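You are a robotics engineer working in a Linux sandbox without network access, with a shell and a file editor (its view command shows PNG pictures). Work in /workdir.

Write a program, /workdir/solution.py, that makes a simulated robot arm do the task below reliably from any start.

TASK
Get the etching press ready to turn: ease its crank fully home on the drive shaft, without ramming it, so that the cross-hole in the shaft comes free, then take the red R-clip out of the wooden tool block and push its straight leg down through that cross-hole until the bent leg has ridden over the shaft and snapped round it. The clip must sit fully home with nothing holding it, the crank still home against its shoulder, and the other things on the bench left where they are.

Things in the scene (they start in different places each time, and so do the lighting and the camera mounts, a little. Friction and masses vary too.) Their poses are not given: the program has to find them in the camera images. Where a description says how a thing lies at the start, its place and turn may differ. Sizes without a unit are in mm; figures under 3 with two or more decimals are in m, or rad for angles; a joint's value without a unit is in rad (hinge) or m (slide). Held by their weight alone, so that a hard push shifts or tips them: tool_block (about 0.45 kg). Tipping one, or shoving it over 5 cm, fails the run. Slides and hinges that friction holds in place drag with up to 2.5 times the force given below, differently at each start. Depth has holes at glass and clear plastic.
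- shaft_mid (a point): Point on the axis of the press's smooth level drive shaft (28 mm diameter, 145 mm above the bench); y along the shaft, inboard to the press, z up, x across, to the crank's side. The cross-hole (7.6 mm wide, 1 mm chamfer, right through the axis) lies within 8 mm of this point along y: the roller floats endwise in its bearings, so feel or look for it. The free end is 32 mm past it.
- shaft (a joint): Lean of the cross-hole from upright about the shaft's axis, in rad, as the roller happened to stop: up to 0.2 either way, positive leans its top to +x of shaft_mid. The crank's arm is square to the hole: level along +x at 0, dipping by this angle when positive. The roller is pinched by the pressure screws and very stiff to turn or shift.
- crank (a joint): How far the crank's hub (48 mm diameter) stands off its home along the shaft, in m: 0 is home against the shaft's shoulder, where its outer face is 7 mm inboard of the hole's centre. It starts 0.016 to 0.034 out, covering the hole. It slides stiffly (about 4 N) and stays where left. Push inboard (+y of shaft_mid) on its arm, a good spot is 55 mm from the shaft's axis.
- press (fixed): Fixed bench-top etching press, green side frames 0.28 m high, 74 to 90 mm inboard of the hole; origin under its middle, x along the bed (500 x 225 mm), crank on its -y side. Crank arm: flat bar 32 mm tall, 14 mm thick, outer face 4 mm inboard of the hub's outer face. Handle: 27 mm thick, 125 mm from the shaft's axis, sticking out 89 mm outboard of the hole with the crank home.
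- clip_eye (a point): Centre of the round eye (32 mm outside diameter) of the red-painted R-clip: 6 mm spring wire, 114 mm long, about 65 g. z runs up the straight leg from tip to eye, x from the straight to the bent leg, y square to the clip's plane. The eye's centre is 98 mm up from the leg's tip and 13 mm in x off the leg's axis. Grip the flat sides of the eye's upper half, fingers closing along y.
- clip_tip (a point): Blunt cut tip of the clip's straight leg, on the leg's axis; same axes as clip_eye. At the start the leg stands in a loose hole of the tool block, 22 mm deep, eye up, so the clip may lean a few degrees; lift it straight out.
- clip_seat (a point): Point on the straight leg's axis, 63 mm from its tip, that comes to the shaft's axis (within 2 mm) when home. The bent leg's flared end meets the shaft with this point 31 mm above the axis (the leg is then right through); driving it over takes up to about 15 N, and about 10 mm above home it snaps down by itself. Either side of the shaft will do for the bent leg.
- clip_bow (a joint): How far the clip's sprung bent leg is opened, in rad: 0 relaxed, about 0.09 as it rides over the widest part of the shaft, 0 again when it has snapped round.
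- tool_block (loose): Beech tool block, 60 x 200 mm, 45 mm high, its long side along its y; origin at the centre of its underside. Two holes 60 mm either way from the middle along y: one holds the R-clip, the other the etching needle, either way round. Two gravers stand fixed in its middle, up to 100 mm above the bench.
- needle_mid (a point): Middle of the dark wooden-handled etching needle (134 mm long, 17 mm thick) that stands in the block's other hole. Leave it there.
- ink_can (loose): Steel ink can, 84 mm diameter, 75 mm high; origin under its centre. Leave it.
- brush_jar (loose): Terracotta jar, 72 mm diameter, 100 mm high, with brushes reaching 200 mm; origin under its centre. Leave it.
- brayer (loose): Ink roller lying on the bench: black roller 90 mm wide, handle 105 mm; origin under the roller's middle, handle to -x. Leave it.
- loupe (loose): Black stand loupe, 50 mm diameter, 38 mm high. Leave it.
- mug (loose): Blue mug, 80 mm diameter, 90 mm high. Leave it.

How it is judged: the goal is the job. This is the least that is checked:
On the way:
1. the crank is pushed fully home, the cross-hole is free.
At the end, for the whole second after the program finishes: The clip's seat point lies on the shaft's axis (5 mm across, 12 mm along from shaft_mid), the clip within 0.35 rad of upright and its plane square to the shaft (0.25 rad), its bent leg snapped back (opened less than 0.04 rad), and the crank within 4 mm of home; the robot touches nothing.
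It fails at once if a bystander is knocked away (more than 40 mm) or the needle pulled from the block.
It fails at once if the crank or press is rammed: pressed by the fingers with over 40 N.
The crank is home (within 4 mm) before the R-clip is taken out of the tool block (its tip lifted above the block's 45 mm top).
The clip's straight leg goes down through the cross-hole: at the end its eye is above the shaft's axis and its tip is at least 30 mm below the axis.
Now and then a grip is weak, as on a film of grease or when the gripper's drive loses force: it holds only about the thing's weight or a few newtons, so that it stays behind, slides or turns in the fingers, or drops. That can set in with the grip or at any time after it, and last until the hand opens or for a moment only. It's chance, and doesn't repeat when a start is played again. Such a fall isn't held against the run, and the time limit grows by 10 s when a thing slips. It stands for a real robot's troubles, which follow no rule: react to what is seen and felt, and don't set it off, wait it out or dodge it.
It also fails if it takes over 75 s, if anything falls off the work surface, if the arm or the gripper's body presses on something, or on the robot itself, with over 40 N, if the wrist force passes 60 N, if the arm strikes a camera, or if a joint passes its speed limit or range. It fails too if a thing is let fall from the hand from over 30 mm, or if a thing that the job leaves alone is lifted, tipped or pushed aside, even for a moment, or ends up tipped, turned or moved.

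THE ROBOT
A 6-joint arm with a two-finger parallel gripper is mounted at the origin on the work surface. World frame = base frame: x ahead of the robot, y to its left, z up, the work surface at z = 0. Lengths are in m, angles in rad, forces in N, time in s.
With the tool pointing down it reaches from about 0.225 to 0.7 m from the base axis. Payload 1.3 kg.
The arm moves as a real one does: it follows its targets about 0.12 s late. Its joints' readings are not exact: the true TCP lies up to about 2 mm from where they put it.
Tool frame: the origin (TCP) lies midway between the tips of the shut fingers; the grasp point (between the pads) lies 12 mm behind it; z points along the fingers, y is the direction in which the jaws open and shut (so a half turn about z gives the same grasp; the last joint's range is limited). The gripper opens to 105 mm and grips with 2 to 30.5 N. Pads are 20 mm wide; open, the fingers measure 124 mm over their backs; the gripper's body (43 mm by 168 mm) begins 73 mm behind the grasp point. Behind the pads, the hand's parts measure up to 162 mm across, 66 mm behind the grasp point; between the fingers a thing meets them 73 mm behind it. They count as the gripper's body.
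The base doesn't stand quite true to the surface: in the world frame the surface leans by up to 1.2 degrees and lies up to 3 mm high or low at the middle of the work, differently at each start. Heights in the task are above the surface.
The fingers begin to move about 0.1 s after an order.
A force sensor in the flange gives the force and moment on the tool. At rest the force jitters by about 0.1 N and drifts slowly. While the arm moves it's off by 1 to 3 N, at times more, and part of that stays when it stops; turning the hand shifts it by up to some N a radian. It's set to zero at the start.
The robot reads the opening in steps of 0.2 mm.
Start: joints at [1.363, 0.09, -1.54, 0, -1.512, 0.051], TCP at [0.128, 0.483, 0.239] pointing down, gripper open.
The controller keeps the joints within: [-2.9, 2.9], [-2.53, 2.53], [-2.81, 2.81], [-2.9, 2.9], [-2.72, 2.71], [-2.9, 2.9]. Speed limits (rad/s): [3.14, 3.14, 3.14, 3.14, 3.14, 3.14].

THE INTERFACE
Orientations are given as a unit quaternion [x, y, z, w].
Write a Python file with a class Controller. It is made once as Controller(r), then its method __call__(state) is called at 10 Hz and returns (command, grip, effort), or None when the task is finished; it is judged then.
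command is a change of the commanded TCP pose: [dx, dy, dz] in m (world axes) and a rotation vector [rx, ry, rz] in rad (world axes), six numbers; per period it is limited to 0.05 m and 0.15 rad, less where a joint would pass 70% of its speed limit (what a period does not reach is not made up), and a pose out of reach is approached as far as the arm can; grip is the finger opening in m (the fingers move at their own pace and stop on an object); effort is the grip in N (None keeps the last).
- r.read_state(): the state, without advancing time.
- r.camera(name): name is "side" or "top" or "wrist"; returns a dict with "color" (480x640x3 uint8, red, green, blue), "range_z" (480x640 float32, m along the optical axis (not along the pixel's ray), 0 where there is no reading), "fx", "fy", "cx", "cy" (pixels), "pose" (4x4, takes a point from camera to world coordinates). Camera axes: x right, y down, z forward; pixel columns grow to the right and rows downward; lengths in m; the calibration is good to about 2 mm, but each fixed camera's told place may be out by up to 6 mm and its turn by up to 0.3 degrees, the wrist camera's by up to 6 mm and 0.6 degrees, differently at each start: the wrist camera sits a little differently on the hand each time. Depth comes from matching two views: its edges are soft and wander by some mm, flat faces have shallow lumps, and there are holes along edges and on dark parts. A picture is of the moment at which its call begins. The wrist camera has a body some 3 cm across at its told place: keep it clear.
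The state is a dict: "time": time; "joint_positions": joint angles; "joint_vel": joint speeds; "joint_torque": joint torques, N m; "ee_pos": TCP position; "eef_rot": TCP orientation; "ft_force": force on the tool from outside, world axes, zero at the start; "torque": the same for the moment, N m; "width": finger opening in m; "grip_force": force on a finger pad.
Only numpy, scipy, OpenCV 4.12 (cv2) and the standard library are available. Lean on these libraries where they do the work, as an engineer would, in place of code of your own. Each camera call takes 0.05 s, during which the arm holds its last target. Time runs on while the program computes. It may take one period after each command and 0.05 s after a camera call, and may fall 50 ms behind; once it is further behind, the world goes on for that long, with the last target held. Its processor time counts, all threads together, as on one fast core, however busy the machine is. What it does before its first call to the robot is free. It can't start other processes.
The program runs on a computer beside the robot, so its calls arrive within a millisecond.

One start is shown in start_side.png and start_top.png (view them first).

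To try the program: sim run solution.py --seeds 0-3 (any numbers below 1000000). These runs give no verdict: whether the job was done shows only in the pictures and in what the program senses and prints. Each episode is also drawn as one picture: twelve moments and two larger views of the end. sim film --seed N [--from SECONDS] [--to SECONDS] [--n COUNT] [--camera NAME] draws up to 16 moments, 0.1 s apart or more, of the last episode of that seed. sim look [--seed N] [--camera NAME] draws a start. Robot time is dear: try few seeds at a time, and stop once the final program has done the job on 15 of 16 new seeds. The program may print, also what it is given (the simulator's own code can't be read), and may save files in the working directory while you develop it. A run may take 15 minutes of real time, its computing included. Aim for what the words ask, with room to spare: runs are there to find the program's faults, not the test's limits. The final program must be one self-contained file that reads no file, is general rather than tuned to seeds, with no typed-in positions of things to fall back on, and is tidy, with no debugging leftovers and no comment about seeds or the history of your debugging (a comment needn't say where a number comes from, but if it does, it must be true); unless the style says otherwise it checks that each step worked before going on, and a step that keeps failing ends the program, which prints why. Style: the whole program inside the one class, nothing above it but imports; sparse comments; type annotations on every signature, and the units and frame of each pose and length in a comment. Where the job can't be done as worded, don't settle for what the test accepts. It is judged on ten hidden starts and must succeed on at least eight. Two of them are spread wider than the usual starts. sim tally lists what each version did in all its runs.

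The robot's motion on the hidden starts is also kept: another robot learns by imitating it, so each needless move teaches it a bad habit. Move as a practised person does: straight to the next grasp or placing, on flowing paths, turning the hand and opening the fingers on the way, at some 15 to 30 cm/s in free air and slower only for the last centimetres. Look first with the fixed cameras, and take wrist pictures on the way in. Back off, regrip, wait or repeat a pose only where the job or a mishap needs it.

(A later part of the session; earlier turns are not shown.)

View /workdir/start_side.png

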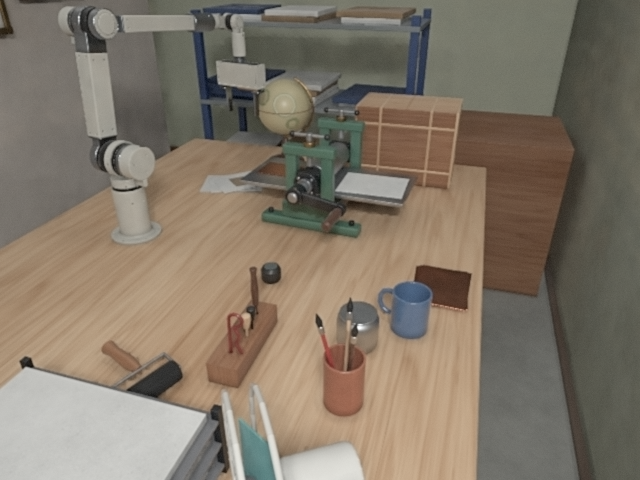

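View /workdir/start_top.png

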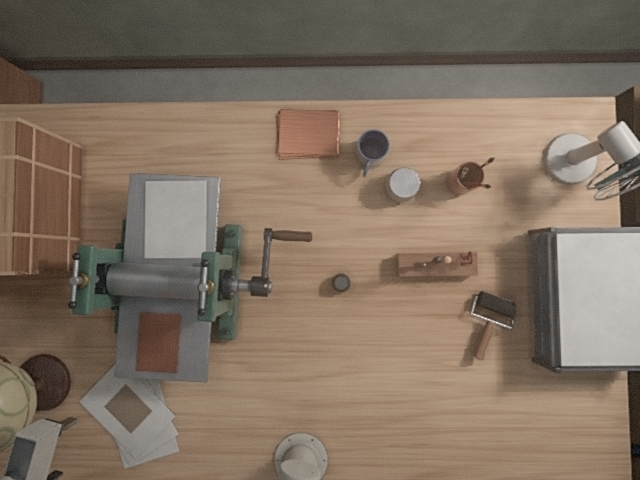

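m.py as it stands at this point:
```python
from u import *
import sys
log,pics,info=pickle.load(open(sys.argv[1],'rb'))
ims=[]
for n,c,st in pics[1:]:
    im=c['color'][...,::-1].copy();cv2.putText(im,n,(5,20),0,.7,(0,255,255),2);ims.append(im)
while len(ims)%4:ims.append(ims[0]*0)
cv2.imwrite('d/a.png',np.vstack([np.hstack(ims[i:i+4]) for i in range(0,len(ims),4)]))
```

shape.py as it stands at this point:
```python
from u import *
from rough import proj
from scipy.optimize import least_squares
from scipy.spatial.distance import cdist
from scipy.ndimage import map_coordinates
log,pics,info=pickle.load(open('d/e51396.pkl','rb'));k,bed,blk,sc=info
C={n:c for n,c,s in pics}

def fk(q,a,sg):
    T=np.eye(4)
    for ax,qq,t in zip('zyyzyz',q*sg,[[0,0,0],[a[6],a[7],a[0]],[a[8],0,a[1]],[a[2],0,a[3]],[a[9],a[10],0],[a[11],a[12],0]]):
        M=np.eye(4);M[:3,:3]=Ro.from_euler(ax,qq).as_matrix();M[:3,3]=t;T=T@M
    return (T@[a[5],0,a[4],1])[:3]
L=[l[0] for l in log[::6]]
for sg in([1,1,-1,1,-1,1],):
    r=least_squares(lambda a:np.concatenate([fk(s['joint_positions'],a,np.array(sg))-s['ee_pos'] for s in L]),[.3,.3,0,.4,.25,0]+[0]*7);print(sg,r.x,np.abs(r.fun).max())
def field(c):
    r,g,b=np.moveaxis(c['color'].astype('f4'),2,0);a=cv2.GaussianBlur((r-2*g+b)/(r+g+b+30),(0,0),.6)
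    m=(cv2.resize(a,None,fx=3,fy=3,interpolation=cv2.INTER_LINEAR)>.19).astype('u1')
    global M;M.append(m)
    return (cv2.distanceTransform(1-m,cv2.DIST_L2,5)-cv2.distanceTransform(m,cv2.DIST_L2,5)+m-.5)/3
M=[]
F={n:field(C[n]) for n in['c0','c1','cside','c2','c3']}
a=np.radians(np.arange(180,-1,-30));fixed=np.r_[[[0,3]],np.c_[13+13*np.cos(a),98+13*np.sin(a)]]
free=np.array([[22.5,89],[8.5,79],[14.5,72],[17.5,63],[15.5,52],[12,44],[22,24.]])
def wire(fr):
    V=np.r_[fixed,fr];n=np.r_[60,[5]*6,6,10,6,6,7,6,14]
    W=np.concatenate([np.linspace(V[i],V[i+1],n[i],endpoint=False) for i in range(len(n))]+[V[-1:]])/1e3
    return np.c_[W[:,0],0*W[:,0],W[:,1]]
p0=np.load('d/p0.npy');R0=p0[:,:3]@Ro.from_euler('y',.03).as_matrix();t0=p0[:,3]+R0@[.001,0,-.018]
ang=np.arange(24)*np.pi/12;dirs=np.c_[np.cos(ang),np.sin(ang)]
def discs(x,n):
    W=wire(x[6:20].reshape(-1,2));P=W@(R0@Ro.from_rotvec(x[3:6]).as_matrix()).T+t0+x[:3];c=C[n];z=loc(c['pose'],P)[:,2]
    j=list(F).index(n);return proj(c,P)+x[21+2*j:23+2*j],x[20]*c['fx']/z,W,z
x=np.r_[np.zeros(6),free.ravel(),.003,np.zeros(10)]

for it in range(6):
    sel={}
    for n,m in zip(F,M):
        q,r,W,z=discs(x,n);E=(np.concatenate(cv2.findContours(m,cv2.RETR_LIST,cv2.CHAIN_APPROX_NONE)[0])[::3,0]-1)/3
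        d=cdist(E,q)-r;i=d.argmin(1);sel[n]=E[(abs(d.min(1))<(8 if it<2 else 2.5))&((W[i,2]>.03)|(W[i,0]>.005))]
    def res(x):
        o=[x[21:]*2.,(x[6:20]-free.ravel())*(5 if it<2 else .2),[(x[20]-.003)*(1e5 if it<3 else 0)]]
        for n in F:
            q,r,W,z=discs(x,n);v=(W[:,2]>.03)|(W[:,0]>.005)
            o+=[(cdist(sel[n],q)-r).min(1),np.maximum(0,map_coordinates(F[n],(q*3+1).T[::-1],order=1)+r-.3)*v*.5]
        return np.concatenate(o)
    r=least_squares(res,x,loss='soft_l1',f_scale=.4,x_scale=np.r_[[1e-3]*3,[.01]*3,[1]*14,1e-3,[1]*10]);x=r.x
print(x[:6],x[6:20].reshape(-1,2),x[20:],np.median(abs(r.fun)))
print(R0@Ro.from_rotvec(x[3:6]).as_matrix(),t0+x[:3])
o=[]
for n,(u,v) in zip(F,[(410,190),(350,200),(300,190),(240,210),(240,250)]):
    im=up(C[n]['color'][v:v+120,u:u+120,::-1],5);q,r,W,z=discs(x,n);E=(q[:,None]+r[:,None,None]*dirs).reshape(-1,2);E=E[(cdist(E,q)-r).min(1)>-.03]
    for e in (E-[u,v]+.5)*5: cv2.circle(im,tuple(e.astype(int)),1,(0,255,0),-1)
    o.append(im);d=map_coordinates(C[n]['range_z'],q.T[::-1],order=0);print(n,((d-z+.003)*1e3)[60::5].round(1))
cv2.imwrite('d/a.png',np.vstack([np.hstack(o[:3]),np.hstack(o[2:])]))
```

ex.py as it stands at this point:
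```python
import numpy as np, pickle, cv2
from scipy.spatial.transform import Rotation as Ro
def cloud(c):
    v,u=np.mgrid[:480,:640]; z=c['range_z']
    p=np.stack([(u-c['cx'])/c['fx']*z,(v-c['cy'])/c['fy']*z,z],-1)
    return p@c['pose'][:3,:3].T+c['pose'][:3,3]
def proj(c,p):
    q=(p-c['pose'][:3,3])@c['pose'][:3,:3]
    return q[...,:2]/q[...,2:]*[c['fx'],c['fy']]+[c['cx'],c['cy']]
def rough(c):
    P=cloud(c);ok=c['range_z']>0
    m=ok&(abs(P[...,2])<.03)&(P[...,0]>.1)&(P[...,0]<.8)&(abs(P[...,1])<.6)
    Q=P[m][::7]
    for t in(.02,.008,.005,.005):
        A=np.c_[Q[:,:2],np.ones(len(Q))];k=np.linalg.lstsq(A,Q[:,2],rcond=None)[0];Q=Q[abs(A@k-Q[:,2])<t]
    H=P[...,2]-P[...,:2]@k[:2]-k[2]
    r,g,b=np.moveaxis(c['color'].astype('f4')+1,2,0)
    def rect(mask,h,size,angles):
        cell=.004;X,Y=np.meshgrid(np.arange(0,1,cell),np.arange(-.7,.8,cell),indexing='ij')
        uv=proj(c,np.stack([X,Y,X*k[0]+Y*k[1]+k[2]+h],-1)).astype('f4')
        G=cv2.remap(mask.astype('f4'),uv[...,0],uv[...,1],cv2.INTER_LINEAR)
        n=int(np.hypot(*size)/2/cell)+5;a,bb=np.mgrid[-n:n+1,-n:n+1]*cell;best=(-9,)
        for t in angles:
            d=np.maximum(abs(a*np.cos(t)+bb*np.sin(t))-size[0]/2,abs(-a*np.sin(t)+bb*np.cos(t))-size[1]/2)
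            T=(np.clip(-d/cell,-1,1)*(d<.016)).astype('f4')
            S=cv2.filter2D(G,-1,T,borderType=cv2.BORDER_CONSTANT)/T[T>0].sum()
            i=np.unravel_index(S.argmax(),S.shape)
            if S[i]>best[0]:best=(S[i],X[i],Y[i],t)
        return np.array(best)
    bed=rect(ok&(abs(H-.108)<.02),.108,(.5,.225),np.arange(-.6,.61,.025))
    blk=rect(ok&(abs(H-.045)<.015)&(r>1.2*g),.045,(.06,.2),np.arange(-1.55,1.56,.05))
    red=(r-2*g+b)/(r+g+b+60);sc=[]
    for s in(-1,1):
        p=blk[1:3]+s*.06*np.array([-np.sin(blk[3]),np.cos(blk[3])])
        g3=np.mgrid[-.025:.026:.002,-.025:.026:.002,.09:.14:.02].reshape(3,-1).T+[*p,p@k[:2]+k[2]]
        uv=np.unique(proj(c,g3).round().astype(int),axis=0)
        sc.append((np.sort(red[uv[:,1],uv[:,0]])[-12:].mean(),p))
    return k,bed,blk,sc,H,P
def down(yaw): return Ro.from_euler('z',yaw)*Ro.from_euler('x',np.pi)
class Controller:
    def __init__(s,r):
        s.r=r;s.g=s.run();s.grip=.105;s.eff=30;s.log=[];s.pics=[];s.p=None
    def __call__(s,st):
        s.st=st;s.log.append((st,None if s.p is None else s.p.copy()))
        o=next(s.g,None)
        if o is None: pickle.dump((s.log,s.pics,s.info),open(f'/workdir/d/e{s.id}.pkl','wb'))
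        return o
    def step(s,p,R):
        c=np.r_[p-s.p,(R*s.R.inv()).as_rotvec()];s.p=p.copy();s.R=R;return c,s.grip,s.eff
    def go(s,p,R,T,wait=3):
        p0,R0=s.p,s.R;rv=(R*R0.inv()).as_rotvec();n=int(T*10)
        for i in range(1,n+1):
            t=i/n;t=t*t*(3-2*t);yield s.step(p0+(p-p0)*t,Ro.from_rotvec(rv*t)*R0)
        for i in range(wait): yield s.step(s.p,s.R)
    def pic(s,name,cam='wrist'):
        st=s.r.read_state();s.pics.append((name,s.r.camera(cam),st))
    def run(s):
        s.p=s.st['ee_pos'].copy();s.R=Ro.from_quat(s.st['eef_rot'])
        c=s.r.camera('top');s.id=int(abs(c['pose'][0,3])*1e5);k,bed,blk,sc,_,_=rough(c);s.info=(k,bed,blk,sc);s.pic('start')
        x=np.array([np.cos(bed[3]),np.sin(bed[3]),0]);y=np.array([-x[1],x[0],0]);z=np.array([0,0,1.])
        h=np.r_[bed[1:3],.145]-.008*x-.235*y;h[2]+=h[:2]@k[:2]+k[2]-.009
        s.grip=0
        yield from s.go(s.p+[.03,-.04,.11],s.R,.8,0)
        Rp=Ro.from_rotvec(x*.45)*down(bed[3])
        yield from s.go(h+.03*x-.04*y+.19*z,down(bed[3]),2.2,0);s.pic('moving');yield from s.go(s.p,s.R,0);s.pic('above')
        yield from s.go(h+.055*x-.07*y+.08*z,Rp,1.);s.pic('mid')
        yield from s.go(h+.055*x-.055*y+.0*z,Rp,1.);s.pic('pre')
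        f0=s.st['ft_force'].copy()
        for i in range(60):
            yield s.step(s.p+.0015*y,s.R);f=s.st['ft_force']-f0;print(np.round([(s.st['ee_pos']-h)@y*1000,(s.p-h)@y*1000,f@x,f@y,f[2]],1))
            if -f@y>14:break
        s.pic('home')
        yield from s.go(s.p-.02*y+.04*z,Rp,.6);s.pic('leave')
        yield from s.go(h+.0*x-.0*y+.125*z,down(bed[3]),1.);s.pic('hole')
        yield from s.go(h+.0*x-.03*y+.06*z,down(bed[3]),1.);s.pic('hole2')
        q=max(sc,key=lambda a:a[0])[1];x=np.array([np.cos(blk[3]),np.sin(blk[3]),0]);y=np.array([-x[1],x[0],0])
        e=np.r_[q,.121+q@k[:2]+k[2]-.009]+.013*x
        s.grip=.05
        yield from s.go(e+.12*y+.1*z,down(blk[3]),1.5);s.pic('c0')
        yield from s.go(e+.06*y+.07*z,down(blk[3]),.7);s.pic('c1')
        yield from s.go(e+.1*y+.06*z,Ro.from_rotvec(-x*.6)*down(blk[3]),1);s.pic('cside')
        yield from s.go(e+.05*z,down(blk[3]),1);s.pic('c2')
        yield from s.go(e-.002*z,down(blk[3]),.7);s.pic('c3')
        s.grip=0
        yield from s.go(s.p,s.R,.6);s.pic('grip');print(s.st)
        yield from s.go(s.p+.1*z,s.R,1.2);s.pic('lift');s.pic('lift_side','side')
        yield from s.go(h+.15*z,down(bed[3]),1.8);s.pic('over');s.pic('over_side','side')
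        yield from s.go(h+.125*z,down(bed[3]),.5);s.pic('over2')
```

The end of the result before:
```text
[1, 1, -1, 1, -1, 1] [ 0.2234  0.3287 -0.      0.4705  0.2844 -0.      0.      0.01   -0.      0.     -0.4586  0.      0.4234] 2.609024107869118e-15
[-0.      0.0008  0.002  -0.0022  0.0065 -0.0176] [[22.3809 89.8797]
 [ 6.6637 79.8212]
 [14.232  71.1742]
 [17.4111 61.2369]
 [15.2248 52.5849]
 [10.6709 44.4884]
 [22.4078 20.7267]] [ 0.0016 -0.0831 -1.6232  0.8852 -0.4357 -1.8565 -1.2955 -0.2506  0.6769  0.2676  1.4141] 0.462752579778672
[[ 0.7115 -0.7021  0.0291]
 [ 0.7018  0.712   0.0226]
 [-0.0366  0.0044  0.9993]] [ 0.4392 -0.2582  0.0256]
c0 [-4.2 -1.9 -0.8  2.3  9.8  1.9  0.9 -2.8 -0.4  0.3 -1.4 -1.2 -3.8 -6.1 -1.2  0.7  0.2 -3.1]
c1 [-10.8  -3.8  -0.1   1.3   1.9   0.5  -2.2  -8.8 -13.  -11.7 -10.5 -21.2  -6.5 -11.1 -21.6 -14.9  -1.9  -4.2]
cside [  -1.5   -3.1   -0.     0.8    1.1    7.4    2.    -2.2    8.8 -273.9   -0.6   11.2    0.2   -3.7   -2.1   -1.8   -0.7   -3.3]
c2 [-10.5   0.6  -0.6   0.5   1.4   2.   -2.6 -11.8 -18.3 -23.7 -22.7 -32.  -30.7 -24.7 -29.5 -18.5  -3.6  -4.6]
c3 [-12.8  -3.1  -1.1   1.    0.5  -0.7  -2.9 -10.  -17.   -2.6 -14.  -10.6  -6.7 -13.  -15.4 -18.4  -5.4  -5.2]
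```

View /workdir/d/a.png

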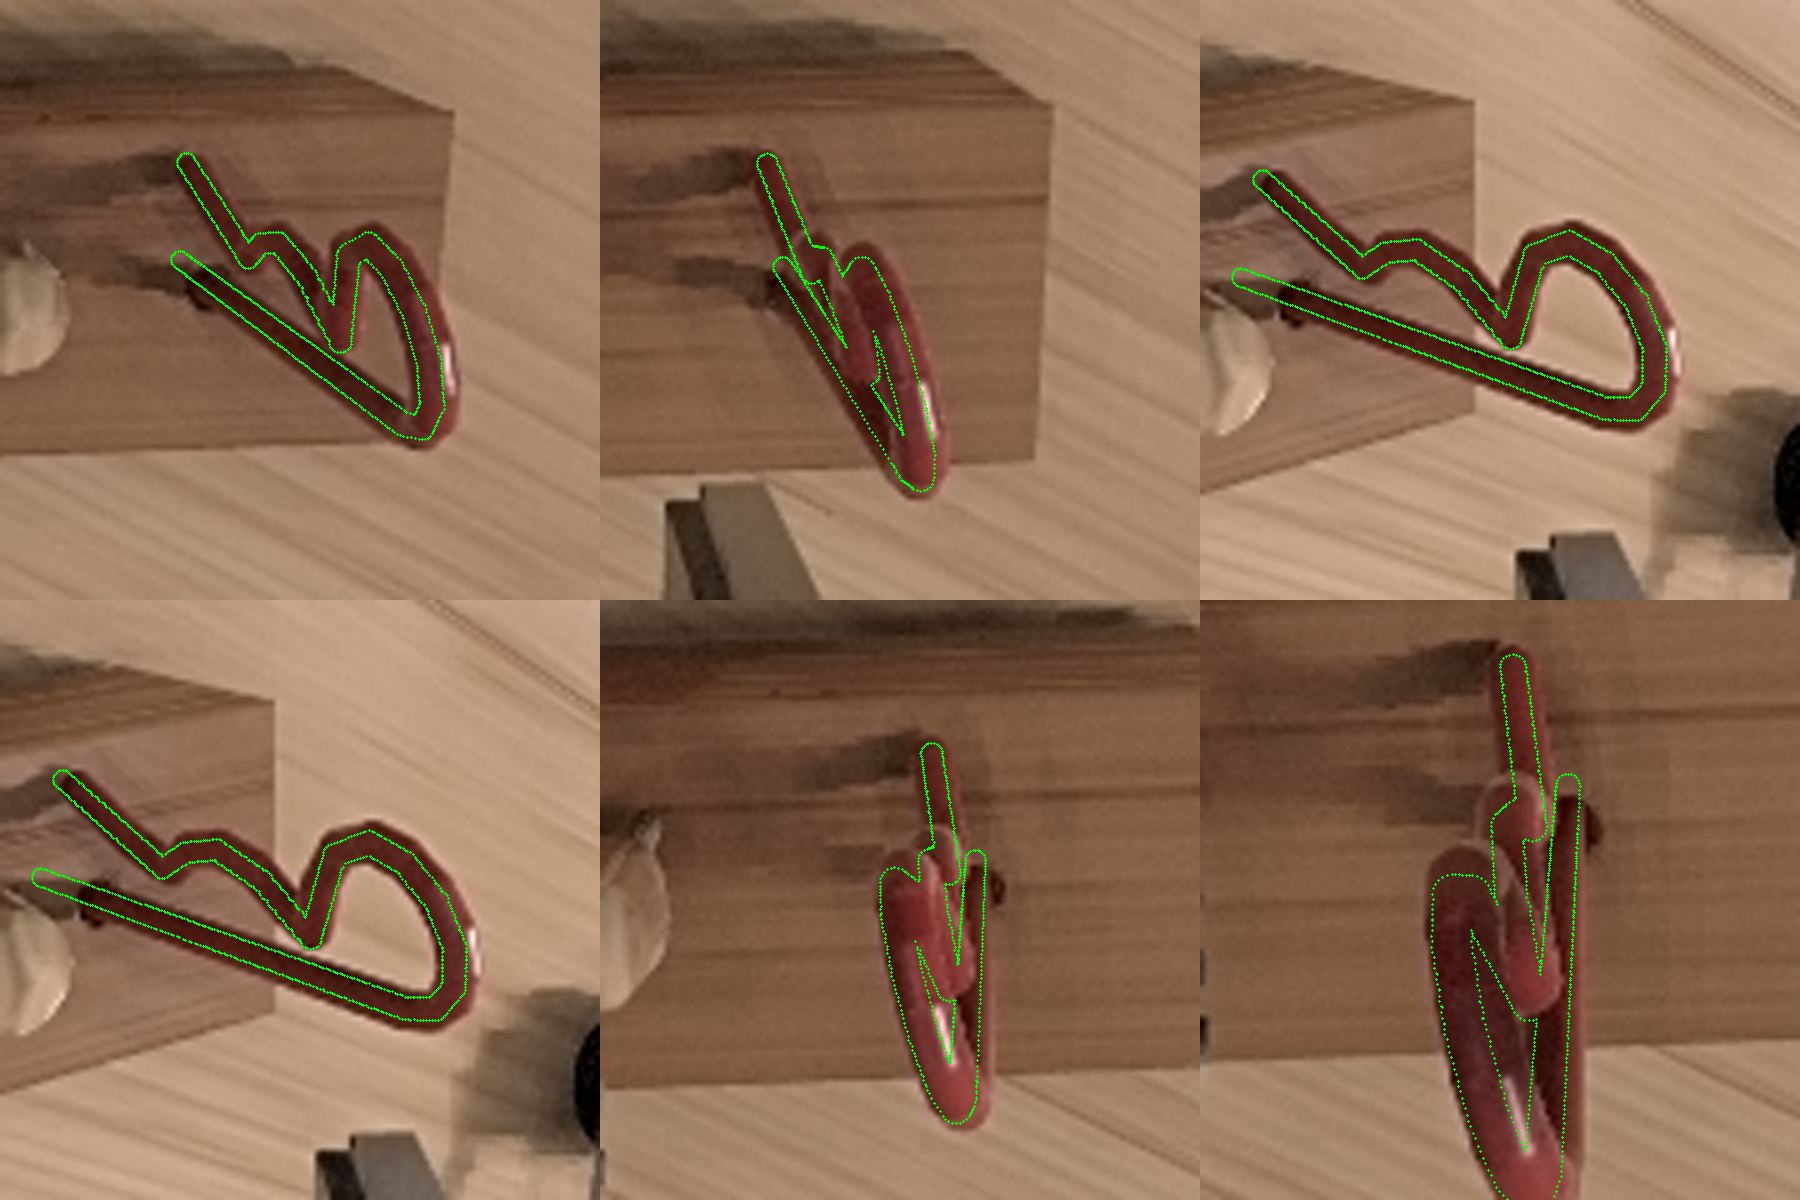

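```bash
cd /workdir; sed -i 's/order=1)+r-.3/order=1,output=float)+r-.3/; s/>\.19)/>.165)/' shape.py; cat >> shape.py <<'E'
cv2.imwrite('d/b.png',np.hstack([up(m[v*3:v*3+360,u*3:u*3+360]*255,1) for m,(u,v) in zip(M,[(410,190),(350,200),(300,190),(240,210),(240,250)])]))
E
python3 shape.py
```

View /workdir/d/a.png

View /workdir/d/b.png

```text
[1, 1, -1, 1, -1, 1] [ 0.2234  0.3287 -0.      0.4705  0.2844 -0.      0.      0.01   -0.      0.     -0.4586  0.      0.4234] 2.609024107869118e-15
[ 0.001   0.0021  0.0036  0.0021  0.0011 -0.0249] [[22.0846 89.463 ]
 [ 6.8593 80.0765]
 [14.8165 72.5999]
 [17.1762 60.9444]
 [15.9231 55.0302]
 [10.8888 46.0942]
 [21.832  23.1821]] [ 0.002  -0.9472 -0.6959  0.0016 -0.3045 -3.4795 -0.3218  0.1658  1.1186  0.9971  0.9839] 0.34664982059968286
[[ 0.7167 -0.6968  0.0284]
 [ 0.6966  0.7172  0.0157]
 [-0.0313  0.0085  0.9995]] [ 0.4403 -0.2569  0.0271]
c0 [-2.4 -0.1  1.   2.9  6.3  3.8  3.3 -1.2  1.3  2.4 -1.3  0.6 -1.3 -1.7  2.5  1.5  2.2  2.2]
c1 [ -8.5  -3.    2.2   2.    3.4   2.4  -0.5  -7.3  -7.7  -6.9  -9.6 -10.5  -3.4  -7.5 -14.8 -11.2   2.    0. ]
cside [ 1.  -1.6  1.5  1.8  2.7  4.7  3.2 -0.5 10.3  2.7  1.6  7.1  2.4 -0.1  1.2  1.2  1.2 -0.2]
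c2 [ -8.7   2.4   1.2   3.    3.3   2.5  -1.4 -10.3 -17.7 -21.7 -19.7 -29.5 -22.4 -13.  -24.  -14.8  -0.2  -3.6]
c3 [-12.2  -1.6   0.9   2.2   0.7   1.5  -0.5  -8.8 -12.   -2.5 -10.9  -5.1  -3.8  -7.5 -14.8 -14.7  -1.4  -0.9]
```

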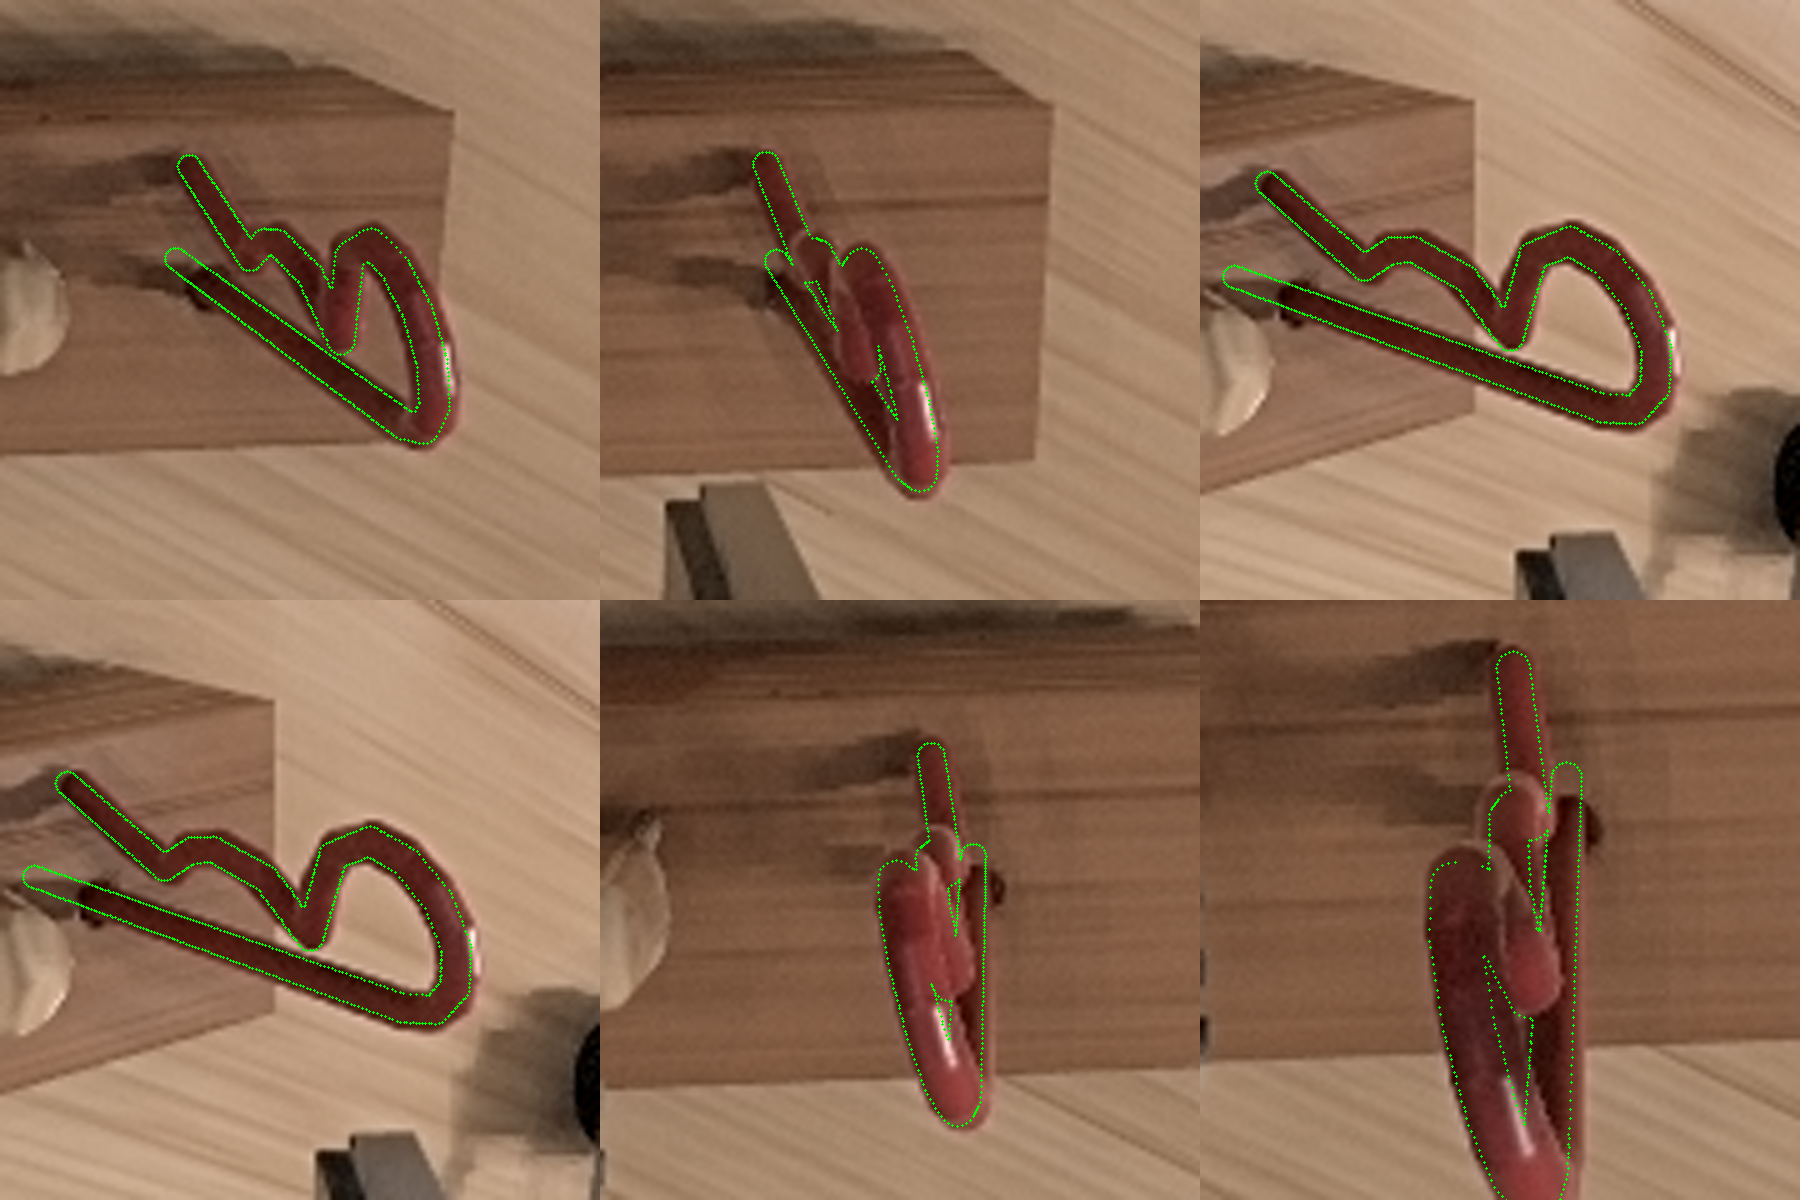

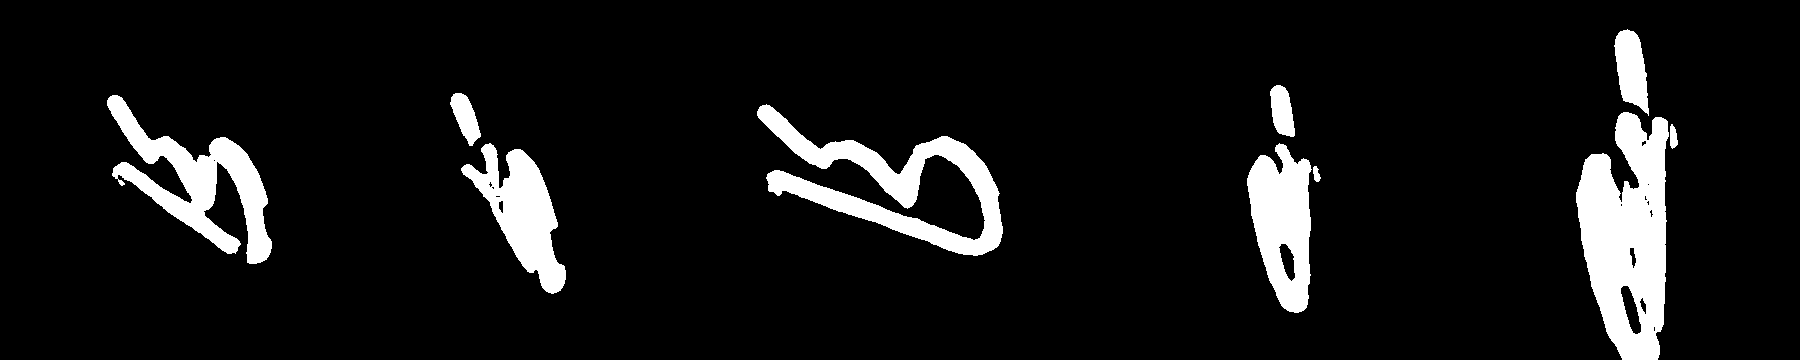

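```bash
cd /workdir; python3 - <<'E'
s=open('ex.py').read()
s=s.replace(";print(np.round([(s.st['ee_pos']-h)@y*1000,(s.p-h)@y*1000,f@x,f@y,f[2]],1))","").replace(";print(s.st)","").replace("-.008*x","-.014*x")
s=s.replace("        yield from s.go(e+.1*y+.06*z,Ro.from_rotvec(-x*.6)*down(blk[3]),1);s.pic('cside')\n","").replace("e-.002*z","e-.002*z-.008*x")
s=s.replace("yield from s.go(h+.125*z,down(bed[3]),.5);s.pic('over2')","""yield from s.go(h+.125*z+[.007,-.02,0],down(bed[3]),.5);s.pic('over2')
        yield from s.go(np.array([.33,-.05,.28]),down(0),1.2,0)
        yield from s.go(np.array([.30,-.05,.11]),Ro.from_euler('x',.2)*down(0),1.2)
        s.grip=.1
        yield from s.go(s.p,s.R,.3)
        yield from s.go(np.array([.30,-.05,.2]),down(0),1.,8);s.pic('lie');s.pic('lie_top','top');s.pic('lie_side','side')
        c=s.pics[-3][1];r,g,b=np.moveaxis(c['color'].astype('f4'),2,0);P=cloud(c);m=((r-2*g+b)/(r+g+b+30)>.2)&(P[...,2]<.02)&(c['range_z']>0)&(np.linalg.norm(P[...,:2]-[.3,-.05],axis=-1)<.15);q=np.median(P[m],axis=0)
        yield from s.go(q+[-.07,0,.035],Ro.from_euler('y',-.27)*down(0),1.2);s.pic('lie2')
        yield from s.go(q+[-.02,0,.015],down(0),.8);s.pic('lie3')""")
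open('ex.py','w').write(s)
E
sim run ex.py --seeds 6;sim run ex.py --seeds 1; python3 m.py d/e55112.pkl; cp d/a.png d/b.png; python3 m.py d/e51701.pkl
```

View /workdir/d/a.png

View /workdir/d/b.png

```text
seed 6: ran (35.77 s, 0.52 s of it while the program computed)
  peaks (forces smoothed over 0.04 s; joint_speed as a share of its limit): {'wrist_N': 18.97, 'joint_speed': 0.4}
seed 6 drawn, picture: /workdir/pics/film_10_6.png
1 run
seed 1: ran (34.64 s, 0.49 s of it while the program computed)
  peaks (forces smoothed over 0.04 s; joint_speed as a share of its limit): {'wrist_N': 16.81, 'joint_speed': 0.28}
seed 1 drawn, picture: /workdir/pics/film_11_1.png
1 run
```

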